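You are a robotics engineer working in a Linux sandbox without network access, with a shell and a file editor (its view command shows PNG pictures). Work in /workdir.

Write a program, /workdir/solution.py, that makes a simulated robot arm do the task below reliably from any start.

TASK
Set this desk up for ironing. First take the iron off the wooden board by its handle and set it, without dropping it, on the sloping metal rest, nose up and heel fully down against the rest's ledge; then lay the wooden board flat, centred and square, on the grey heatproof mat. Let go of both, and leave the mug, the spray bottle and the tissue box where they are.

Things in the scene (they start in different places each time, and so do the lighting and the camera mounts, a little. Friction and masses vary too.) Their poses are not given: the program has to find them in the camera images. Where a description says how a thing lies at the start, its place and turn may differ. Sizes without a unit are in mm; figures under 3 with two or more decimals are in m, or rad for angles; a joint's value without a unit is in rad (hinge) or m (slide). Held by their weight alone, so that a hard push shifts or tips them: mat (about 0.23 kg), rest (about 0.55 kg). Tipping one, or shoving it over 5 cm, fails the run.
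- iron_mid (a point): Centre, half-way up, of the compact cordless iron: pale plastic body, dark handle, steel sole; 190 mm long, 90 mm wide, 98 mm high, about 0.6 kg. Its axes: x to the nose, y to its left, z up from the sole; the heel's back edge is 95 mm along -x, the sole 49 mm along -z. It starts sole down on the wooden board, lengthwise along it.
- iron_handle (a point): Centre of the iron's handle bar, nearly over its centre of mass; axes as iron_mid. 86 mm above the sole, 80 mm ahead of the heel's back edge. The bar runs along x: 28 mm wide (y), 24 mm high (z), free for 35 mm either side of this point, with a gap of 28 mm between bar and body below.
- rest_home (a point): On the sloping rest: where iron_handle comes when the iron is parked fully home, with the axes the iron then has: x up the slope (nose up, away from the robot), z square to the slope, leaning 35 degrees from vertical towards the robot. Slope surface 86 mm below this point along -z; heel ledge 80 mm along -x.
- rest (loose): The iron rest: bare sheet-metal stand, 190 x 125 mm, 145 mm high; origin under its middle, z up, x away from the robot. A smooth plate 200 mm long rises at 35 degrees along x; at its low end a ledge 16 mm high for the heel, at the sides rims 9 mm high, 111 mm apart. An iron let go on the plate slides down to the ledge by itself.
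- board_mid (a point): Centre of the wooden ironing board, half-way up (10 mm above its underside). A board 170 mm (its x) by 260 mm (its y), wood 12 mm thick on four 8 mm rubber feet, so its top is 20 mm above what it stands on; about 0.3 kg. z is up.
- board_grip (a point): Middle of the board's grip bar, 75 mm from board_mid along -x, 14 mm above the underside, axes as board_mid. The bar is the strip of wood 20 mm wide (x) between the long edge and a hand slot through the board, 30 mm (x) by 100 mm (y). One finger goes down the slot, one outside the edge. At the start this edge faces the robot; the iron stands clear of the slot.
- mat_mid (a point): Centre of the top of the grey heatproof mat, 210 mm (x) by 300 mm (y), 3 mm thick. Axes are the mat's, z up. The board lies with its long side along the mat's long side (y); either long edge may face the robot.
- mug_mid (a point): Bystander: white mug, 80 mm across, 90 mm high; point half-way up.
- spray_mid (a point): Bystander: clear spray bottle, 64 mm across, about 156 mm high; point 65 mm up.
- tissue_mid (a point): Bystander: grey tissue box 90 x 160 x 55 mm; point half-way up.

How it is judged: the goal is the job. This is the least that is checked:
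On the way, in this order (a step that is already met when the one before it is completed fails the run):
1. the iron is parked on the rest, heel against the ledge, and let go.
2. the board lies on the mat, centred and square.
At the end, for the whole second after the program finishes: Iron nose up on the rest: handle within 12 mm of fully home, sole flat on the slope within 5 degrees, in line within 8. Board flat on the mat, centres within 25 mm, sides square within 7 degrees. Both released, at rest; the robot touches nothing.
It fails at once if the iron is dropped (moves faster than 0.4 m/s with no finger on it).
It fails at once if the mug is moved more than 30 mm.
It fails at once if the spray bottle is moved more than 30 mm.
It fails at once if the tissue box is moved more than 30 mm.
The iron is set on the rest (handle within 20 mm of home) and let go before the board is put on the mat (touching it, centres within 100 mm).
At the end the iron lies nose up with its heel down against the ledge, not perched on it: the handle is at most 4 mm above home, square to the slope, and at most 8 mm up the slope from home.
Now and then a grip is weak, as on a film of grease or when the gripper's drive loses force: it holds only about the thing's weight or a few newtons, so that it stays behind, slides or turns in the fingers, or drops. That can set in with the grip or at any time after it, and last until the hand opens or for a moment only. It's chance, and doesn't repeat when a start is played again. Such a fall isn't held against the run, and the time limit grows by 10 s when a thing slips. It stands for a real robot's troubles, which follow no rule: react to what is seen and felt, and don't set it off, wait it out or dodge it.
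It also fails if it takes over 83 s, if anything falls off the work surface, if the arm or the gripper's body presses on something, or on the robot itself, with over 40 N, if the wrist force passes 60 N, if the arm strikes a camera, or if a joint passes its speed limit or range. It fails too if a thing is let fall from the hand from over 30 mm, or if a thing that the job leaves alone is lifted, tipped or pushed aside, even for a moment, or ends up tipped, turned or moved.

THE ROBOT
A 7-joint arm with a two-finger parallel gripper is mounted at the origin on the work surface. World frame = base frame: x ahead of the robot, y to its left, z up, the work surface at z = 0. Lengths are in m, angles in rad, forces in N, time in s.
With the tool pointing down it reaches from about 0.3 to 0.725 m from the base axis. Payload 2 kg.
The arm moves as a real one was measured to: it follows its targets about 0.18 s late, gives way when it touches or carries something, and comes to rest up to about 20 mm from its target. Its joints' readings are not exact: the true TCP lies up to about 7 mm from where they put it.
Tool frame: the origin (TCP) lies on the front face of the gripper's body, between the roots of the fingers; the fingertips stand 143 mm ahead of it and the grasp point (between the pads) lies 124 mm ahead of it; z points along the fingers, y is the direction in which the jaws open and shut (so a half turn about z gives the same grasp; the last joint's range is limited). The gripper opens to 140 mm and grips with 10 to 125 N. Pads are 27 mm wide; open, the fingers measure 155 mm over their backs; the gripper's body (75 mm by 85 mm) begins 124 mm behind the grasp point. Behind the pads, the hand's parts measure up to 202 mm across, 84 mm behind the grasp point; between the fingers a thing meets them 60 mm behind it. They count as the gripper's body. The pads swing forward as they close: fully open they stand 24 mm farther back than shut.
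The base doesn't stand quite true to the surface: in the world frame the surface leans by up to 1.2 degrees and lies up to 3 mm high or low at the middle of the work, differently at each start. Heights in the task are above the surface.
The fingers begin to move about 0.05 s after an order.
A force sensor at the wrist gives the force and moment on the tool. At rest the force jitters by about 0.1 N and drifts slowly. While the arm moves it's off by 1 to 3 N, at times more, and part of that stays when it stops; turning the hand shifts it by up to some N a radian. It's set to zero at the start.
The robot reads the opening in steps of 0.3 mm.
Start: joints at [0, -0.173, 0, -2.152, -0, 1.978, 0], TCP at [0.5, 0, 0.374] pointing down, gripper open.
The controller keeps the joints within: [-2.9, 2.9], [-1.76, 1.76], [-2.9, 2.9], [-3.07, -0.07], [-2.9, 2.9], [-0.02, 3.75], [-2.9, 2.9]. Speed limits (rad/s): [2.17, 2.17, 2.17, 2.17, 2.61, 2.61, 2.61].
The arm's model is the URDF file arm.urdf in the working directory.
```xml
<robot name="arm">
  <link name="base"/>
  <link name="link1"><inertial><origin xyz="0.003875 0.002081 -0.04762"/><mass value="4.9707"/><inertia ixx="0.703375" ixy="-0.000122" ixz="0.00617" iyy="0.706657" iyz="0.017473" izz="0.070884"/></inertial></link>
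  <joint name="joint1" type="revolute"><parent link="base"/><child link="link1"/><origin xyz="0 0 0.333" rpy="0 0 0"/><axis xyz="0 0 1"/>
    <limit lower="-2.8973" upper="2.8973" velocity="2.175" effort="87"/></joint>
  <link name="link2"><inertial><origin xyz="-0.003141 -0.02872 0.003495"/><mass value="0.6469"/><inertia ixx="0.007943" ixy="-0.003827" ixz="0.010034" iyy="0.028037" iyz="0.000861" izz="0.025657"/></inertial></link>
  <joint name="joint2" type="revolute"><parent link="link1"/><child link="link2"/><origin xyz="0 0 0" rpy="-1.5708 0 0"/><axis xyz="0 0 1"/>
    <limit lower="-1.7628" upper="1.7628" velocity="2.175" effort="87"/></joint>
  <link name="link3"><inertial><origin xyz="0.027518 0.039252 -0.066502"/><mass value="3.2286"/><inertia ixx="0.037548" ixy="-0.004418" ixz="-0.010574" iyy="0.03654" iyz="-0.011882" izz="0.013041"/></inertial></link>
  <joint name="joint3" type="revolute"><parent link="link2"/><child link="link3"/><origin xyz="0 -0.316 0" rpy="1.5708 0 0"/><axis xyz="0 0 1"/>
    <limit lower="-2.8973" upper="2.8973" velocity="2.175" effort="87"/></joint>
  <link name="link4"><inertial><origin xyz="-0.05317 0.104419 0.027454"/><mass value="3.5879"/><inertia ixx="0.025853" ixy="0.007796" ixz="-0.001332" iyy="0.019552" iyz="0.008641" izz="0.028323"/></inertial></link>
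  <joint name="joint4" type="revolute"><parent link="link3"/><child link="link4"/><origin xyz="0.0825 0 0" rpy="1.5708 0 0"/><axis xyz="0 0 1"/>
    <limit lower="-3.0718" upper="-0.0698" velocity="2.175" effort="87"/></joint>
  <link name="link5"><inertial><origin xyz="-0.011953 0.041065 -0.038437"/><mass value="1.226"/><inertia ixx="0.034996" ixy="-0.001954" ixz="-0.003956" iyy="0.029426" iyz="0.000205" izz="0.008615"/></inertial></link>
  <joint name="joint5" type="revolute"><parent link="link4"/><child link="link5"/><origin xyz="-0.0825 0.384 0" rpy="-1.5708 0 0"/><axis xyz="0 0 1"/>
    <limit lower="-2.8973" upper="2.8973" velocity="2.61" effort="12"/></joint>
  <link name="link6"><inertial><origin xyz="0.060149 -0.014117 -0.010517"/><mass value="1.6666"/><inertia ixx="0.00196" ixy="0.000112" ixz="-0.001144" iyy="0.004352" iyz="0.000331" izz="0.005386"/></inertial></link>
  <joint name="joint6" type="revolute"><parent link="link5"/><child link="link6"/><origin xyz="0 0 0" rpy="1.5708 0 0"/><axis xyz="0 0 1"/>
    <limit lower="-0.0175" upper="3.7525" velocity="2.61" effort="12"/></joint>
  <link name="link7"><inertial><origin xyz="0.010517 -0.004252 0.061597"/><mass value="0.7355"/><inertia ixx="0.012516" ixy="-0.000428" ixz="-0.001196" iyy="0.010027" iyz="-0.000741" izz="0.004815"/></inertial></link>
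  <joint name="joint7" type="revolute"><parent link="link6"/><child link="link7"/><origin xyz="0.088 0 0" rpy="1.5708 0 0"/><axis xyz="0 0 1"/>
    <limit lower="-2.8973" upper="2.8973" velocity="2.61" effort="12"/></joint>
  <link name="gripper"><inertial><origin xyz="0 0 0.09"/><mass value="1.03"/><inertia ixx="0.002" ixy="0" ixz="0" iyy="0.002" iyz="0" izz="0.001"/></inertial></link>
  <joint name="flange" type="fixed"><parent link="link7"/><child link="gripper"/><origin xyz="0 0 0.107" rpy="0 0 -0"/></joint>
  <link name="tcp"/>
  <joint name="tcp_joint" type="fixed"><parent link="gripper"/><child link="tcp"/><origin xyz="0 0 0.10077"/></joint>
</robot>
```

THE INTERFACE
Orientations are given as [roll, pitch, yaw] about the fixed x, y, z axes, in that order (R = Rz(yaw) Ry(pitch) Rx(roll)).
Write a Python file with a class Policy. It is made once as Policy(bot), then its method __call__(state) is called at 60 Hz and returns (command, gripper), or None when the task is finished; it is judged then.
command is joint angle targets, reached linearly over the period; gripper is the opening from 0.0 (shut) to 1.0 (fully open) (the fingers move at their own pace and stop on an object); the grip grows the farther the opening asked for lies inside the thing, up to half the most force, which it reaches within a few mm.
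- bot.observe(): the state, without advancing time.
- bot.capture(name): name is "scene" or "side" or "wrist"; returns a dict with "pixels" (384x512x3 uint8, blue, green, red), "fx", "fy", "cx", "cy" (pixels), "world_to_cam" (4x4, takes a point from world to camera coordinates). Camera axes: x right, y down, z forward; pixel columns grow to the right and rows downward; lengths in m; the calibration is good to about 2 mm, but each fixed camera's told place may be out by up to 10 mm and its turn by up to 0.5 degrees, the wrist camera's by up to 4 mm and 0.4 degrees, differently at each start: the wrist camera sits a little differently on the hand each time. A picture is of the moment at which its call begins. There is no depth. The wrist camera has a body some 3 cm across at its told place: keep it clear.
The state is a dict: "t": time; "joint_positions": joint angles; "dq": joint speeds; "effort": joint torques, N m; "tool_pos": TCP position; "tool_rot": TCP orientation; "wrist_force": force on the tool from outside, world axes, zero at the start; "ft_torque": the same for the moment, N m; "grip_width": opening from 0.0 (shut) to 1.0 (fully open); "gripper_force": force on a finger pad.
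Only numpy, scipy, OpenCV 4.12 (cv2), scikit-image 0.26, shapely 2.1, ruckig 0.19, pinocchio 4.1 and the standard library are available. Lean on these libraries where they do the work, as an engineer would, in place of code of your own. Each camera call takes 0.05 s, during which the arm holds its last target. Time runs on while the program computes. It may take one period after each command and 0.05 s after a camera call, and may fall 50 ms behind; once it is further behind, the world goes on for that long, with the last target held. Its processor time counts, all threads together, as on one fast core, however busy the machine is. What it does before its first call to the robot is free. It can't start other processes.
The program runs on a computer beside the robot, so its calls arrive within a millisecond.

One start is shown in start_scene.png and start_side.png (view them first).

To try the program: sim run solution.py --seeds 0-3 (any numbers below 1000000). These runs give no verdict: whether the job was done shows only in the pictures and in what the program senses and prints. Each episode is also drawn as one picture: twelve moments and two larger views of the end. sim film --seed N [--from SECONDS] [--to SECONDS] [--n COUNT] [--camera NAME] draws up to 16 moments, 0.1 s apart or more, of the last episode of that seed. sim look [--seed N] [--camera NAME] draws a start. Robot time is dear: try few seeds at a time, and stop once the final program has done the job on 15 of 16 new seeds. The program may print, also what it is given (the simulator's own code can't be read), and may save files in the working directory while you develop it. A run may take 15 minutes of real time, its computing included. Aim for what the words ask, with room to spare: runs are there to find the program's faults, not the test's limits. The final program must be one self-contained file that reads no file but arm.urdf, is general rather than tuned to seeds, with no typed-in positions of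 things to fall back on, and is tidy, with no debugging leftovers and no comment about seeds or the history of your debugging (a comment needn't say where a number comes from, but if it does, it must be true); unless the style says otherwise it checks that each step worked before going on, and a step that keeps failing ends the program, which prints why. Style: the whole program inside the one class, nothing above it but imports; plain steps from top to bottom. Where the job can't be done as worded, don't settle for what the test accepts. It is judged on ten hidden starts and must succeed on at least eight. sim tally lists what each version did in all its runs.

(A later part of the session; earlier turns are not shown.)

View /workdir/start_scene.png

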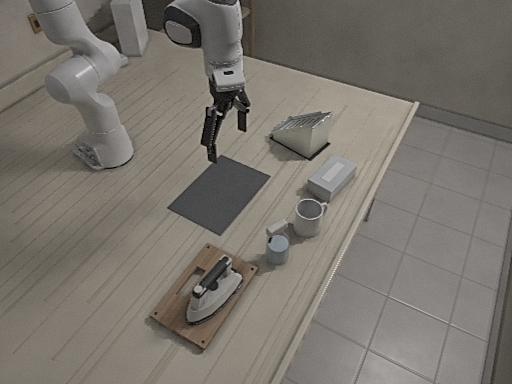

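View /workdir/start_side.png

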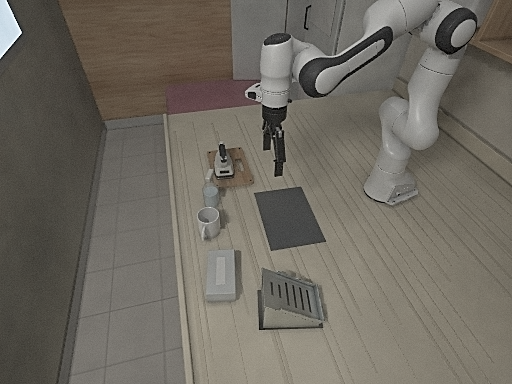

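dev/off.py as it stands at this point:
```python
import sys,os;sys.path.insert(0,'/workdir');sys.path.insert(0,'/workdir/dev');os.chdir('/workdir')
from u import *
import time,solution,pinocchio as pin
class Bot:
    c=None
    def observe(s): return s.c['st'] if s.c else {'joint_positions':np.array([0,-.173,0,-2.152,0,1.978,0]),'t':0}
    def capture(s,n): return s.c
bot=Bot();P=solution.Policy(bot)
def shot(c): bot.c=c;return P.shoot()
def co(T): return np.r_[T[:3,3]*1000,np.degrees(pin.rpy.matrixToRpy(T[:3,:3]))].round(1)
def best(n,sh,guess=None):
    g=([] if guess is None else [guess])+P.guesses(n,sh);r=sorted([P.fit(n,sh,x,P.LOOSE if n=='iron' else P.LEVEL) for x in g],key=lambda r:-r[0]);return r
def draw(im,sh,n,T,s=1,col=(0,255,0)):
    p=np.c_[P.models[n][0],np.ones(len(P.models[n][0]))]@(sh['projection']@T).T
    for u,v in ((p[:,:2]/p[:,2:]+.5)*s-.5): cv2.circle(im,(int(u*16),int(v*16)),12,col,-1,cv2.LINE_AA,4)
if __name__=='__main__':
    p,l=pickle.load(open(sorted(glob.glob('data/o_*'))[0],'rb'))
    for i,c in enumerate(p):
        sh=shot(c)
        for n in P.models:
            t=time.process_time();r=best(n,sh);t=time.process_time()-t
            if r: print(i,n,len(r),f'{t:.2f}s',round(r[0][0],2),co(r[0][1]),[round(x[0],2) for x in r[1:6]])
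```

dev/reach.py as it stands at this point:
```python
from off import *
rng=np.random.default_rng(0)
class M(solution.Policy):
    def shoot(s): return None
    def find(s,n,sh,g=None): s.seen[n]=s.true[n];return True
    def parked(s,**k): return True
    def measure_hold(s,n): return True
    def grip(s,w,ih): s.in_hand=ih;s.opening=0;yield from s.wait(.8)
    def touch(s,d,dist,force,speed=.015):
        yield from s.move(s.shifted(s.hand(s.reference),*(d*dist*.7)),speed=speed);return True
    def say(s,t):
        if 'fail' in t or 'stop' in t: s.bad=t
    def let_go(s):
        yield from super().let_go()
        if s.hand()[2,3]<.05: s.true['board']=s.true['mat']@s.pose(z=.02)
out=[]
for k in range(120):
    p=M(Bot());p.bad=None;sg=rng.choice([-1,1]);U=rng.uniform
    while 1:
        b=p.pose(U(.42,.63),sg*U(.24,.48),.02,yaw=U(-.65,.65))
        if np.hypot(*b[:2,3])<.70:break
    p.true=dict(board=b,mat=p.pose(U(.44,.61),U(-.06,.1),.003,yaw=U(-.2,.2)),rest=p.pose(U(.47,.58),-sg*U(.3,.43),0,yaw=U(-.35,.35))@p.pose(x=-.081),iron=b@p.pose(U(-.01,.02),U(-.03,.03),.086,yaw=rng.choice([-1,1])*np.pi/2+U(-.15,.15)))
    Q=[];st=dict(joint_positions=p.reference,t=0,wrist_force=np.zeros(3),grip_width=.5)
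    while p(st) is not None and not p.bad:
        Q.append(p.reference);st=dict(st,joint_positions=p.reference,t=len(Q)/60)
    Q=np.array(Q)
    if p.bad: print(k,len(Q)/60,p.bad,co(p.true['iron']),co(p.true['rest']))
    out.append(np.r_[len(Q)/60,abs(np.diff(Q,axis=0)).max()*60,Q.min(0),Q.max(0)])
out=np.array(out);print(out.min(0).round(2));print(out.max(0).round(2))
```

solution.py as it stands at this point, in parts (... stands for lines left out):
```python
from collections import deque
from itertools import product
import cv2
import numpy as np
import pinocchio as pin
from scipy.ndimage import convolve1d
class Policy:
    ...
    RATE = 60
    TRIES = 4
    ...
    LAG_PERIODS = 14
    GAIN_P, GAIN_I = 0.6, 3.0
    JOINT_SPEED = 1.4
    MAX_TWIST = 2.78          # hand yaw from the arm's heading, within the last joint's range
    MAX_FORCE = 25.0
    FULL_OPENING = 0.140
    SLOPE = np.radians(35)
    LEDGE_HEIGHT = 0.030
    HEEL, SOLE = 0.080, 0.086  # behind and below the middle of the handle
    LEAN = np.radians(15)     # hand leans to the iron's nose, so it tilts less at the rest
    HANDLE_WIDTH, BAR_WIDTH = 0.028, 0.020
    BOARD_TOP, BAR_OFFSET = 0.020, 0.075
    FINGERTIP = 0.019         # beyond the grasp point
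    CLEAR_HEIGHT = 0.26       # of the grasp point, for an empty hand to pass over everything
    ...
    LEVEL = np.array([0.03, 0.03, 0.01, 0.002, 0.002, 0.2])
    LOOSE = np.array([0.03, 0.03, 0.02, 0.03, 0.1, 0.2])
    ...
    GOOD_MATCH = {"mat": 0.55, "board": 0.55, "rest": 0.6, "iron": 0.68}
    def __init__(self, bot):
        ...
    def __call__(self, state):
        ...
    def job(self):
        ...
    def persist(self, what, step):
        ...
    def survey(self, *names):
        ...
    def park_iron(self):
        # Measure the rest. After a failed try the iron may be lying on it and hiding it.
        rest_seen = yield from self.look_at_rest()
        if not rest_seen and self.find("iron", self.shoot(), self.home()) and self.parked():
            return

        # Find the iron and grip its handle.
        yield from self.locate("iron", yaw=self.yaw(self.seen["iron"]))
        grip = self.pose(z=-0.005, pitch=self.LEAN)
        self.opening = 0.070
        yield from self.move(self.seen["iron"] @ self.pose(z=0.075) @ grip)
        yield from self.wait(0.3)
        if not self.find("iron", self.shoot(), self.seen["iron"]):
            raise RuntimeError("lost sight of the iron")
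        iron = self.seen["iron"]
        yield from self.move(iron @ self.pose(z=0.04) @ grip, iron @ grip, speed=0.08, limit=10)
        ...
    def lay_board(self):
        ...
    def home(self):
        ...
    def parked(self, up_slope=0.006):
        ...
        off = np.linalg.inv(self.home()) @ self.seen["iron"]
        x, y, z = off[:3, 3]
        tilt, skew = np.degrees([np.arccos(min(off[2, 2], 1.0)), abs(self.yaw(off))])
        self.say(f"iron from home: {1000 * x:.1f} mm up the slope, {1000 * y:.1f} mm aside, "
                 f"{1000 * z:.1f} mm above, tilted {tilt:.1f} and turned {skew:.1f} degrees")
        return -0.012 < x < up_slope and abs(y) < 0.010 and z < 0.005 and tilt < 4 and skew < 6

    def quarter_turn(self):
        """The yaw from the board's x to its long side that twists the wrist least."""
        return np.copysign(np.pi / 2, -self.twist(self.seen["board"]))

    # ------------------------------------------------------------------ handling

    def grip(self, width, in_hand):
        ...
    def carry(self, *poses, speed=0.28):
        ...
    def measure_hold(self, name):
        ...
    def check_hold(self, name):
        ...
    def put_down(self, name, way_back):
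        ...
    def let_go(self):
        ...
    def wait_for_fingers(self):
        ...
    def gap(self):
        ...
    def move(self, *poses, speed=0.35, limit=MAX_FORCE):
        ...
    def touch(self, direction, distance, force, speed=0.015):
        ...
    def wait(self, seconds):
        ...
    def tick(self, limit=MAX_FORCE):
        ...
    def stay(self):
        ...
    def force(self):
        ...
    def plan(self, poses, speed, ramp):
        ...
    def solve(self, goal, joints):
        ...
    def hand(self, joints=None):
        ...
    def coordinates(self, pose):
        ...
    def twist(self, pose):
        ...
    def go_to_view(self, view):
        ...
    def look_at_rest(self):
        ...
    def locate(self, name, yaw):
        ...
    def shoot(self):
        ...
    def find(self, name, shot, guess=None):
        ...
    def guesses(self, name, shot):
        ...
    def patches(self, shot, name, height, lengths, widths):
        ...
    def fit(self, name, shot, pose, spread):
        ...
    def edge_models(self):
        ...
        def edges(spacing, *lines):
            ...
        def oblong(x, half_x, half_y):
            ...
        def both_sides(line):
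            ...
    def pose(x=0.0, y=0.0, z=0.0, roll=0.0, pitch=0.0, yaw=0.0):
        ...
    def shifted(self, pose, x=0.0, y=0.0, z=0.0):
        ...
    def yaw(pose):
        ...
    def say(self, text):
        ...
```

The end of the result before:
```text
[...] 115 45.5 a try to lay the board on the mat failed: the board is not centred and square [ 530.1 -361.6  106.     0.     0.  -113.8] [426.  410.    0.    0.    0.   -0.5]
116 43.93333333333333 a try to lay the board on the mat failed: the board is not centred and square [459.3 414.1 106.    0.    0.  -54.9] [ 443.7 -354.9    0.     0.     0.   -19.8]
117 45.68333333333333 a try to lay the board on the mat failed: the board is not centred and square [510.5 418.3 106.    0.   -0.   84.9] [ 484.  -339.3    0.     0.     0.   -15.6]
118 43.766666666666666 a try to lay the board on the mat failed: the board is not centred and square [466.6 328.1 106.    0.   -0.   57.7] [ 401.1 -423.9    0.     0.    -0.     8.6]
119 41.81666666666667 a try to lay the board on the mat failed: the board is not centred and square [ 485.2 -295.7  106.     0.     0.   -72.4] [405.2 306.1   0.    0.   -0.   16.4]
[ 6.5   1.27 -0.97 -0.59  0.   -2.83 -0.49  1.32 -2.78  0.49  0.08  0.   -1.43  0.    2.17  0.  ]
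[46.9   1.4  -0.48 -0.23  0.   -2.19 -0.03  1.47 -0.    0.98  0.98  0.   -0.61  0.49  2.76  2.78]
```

```bash
cd /workdir; python3 - <<'E'
s=open('solution.py').read()
s=s.replace('''        grip = self.pose(z=-0.005, pitch=self.LEAN)
''','''        grip = self.pose(z=-0.005, pitch=self.lean(self.seen["iron"]))
''')
s=s.replace('''    def quarter_turn(self):''','''    def lean(self, iron):
        """The hand leans less where leaning would carry the wrist out of reach."""
        spare_reach = 0.73 - np.hypot(iron[0, 3], iron[1, 3])
        wrist_lever = 0.33 * max(np.cos(self.twist(iron)), 0.01)
        return np.clip(spare_reach / wrist_lever, 0.0, self.LEAN)

    def quarter_turn(self):''')
open('solution.py','w').write(s)
s=open('dev/reach.py').read()
s=s.replace("        yield from super().let_go()\n        if s.hand()[2,3]<.05: s.true['board']=s.true['mat']@s.pose(z=.02)","        if s.hand()[2,3]<.05: s.true['board']=s.true['mat']@s.pose(z=.02)\n        yield from super().let_go()").replace('range(120)','range(300)').replace('<.70:','<.715:').replace("if p.bad: print","if p.bad and k>=0: print")
open('dev/reach.py','w').write(s)
E
cat > dev/logtail.py <<'E'


Base = Policy
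class Policy(Base):
    def __init__(s, bot):
        s.log=[]; s.pics=[]; s.raw=bot
        class B:
            def observe(_): return bot.observe()
            def capture(_, n):
                c=bot.capture(n); c['st']=bot.observe(); c['name']=n; c['seen']=dict(s.seen); c['in_hand']=s.in_hand; s.pics.append(c); return c
        super().__init__(B())
    def __call__(s, st):
        r=super().__call__(st)
        s.log.append((st,s.reference.copy(),None if r is None else r[0],s.hand(),s.hand(s.past_references[0])))
        if r is None:
            import pickle,time
            for n in ('scene','side'): s.bot.capture(n)
            name=f'data/r_{time.time():.3f}.pkl'; print(name)
            pickle.dump((s.pics,s.log,s.seen),open(name,'wb'))
        return r
    def co(s,T): return np.r_[T[:3,3]*1000,np.degrees(pin.rpy.matrixToRpy(T[:3,:3]))].round(1).tolist()
    def fit(s,*a):
        r=super().fit(*a); s.top=max(getattr(s,'top',0),r[0]); return r
    def find(s,n,sh,g=None):
        s.top=0; r=super().find(n,sh,g); s.say(f'  find {n} {s.top:.2f} {s.co(s.seen[n]) if r else None}'); return r
    def measure_hold(s,n):
        s.top=0; r=super().measure_hold(n); s.say(f'  hold {n} {s.top:.2f} {s.co(s.in_hand)} gap {s.gap()*1000:.1f} {s.state["gripper_force"]:.0f}N F {s.force().round(1)}'); return r
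    def touch(s,d,*a,**k):
        p=s.hand()[:3,3]; r=yield from super().touch(d,*a,**k); s.say(f'  touch {r} after {(s.hand()[:3,3]-p)@d*1000:.1f} z {s.hand()[2,3]*1000:.1f} F {s.force().round(1)}'); return r
E
cat > dev/go.sh <<'E'
cd /workdir; cat solution.py dev/logtail.py $2 > dev/logged.py; sim run dev/logged.py --seeds $1
E
(cd dev; OMP_NUM_THREADS=1 python3 reach.py | tail -12); sh dev/go.sh 0
```

```text
18 25.616666666666667 a try to lay the board on the mat failed: [0.54 0.51 0.42] is out of reach [528.2 446.4 106.    0.   -0.   72.1] [ 479.  -387.1    0.     0.    -0.     6.2]
164 43.9 a try to lay the board on the mat failed: [ 0.55 -0.5   0.42] is out of reach [ 538.1 -485.8  106.     0.    -0.    55.1] [409.  406.2   0.    0.   -0.   11. ]
193 28.533333333333335 a try to lay the board on the mat failed: [0.63 0.38 0.41] is out of reach [ 614.8  343.9  106.     0.     0.  -121.1] [ 428.1 -403.3    0.     0.     0.   -17.1]
272 25.116666666666667 a try to lay the board on the mat failed: [0.57 0.48 0.42] is out of reach [ 547.9  449.6  106.     0.     0.  -122.8] [ 474.7 -309.7    0.     0.     0.    -6.9]
[25.12  1.27 -0.99 -0.59  0.   -2.84 -0.89  1.36 -2.78  0.5   0.08  0.   -1.43  0.03  2.54  0.  ]
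[48.53  1.4  -0.47 -0.19  0.   -2.41 -0.02  1.47 -0.    1.    0.88  0.   -0.48  0.8   2.93  2.78]
seed 0: ran (59.68 s, 2.37 s of it while the program computed)
  peaks (forces smoothed over 0.04 s; joint_speed as a share of its limit): {'wrist_N': 9.15, 'joint_speed': 0.73}
  printed:
      1.5 s    find rest 1.00 [470.7, 413.5, 4.3, 0.0, -0.0, -15.8]
      1.5 s    find mat 1.00 [528.7, 91.9, 6.4, 0.0, -0.0, -5.5]
      1.5 s    find board 0.98 [629.1, -243.0, 28.3, -0.0, 0.0, 34.3]
      1.6 s    find iron 0.94 [603.4, -232.3, 104.1, 0.1, -0.7, -45.6]
      4.0 s    find rest 1.00 [479.3, 416.4, 10.8, 0.0, -0.0, -15.9]
      6.9 s    find iron 0.96 [592.7, -232.3, 109.5, -0.1, -0.3, -45.1]
      8.2 s    find iron 0.95 [593.8, -230.2, 109.4, 0.4, -0.2, -45.1]
     11.8 s    hold iron 0.63 [-1.3, 0.0, 4.8, -0.0, -15.0, 0.0] gap 26.0 63N F [ 0.3 -0.3 -5.4]
     11.8 s  trouble with the iron: cannot see the iron in the hand
     12.3 s    hold iron 0.66 [-1.3, 0.0, 4.8, -0.0, -15.0, 0.0] gap 26.0 63N F [ 0.3 -0.1 -6.8]
     14.4 s    touch True after 37.8 z 104.3 F [-0.9 -0.5 -2.3]
     14.5 s    hold iron 0.64 [-1.3, 0.0, 4.8, -0.0, -15.0, 0.0] gap 26.0 64N F [-0.9 -0.5 -2.3]
     14.5 s  a try to park the iron failed: cannot see the iron in the hand
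     19.0 s    find rest 1.00 [479.4, 416.0, 10.8, 0.0, -0.0, -16.0]
     21.9 s    find iron 0.97 [591.7, -233.0, 109.3, -0.0, -0.4, -45.3]
     23.2 s    find iron 0.97 [593.0, -231.3, 109.6, 0.3, -0.2, -45.1]
     26.8 s    hold iron 0.64 [-1.3, 0.0, 4.8, -0.0, -15.0, 0.0] gap 26.0 63N F [ 0.1  0.2 -5.8]
     26.8 s  trouble with the iron: cannot see the iron in the hand
     27.3 s    hold iron 0.66 [-1.3, 0.0, 4.8, -0.0, -15.0, 0.0] gap 26.0 63N F [ 0.3  0.1 -6.8]
     29.4 s    touch True after 37.6 z 104.7 F [-1.  -0.6 -2.4]
     29.4 s    hold iron 0.65 [-1.3, 0.0, 4.8, -0.0, -15.0, 0.0] gap 26.0 64N F [-1.  -0.6 -2.4]
     29.4 s  a try to park the iron failed: cannot see the iron in the hand
     33.9 s    find rest 1.00 [479.6, 416.0, 10.5, -0.0, -0.0, -15.9]
     36.8 s    find iron 0.98 [591.1, -234.0, 109.3, -0.0, -0.4, -45.3]
     38.2 s    find iron 0.98 [592.3, -232.2, 109.5, 0.3, -0.3, -45.2]
     41.7 s    hold iron 0.65 [-1.3, 0.0, 4.8, -0.0, -15.0, 0.0] gap 26.0 63N F [ 0.2 -0.  -5.7]
     41.7 s  trouble with the iron: cannot see the iron in the hand
     42.2 s    hold iron 0.63 [-1.3, 0.0, 4.8, -0.0, -15.0, 0.0] gap 26.0 63N F [ 0.5 -0.  -6.6]
     44.2 s    touch True after 37.9 z 104.6 F [-0.8 -0.7 -2.3]
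     44.3 s    hold iron 0.66 [-1.3, 0.0, 4.8, -0.0, -15.0, 0.0] gap 26.0 64N F [-0.8 -0.7 -2.3]
     44.3 s  a try to park the iron failed: cannot see the iron in the hand
     48.8 s    find rest 1.00 [479.7, 416.0, 10.4, -0.0, -0.0, -16.0]
     51.5 s    find iron 0.99 [590.4, -235.2, 109.4, -0.0, -0.2, -45.5]
     52.8 s    find iron 0.97 [591.7, -233.3, 109.5, 0.3, -0.2, -45.3]
     56.1 s  trouble with the iron: it is slipping out of the fingers
     56.6 s    hold iron 0.64 [-1.3, 0.0, 4.8, -0.0, -15.0, 0.0] gap 0.0 0N F [ 0.5 -0.3  0.3]
     56.6 s  a try to park the iron failed: it is slipping out of the fingers
     58.1 s  stopping: could not park the iron in 4 tries
    data/r_1799225170.861.pkl
seed 0 drawn, picture: /workdir/pics/film_3_0.png
1 run
```

```bash
cd /workdir; cat > dev/show.py <<'E'
from off import *
f=sorted(glob.glob('data/r_*'))[int(sys.argv[1])];p,l,seen=pickle.load(open(f,'rb'));w=[c for c in p if c['name']=='wrist']
print([(i,round(c['st']['t'],1)) for i,c in enumerate(w)])
idx=[int(a) for a in sys.argv[2].split(',')];ims=[];s=2 if len(idx)<=4 else 1
for i in idx:
    c=w[i];im=cv2.resize(c['pixels'],None,fx=s,fy=s,interpolation=cv2.INTER_CUBIC);sh=shot(c);nx=p[i+1]['seen']
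    for n,T in nx.items(): draw(im,sh,n,T,s)
    cv2.putText(im,f"{i} t={c['st']['t']:.1f}",(4,14),0,.5,(0,0,255));ims.append(im)
k=2 if s==2 else 4
while len(ims)%k: ims.append(ims[0]*0)
cv2.imwrite('m0.png',np.vstack([np.hstack(ims[i:i+k]) for i in range(0,len(ims),k)]))
t=np.array([x[0]['t'] for x in l]);a,b=(float(sys.argv[3]),float(sys.argv[4])) if len(sys.argv)>3 else (0,99);l=[x for x in l if a<=x[0]['t']<=b];t=t[(t>=a)&(t<=b)]
plot(t,[('pos',[x[3][:3,3] for x in l]),('err',[(x[3]-x[4])[:3,3] for x in l]),('F',[x[0]['wrist_force'] for x in l]),('M',[x[0]['ft_torque'] for x in l]),('gap',[x[0]['grip_width']*140 for x in l]),('gf',[x[0]['gripper_force'] for x in l])],'m1.png')
E
cd dev; python3 show.py -1 0,4,6,22
```

View /workdir/m0.png

View /workdir/m1.png

```text
[(0, 1.5), (1, 1.6), (2, 4.0), (3, 6.9), (4, 8.2), (5, 11.8), (6, 12.3), (7, 14.5), (8, 19.0), (9, 21.9), (10, 23.2), (11, 26.8), (12, 27.3), (13, 29.4), (14, 33.9), (15, 36.8), (16, 38.2), (17, 41.7), (18, 42.2), (19, 44.3), (20, 48.8), (21, 51.5), (22, 52.8), (23, 56.6)]
```

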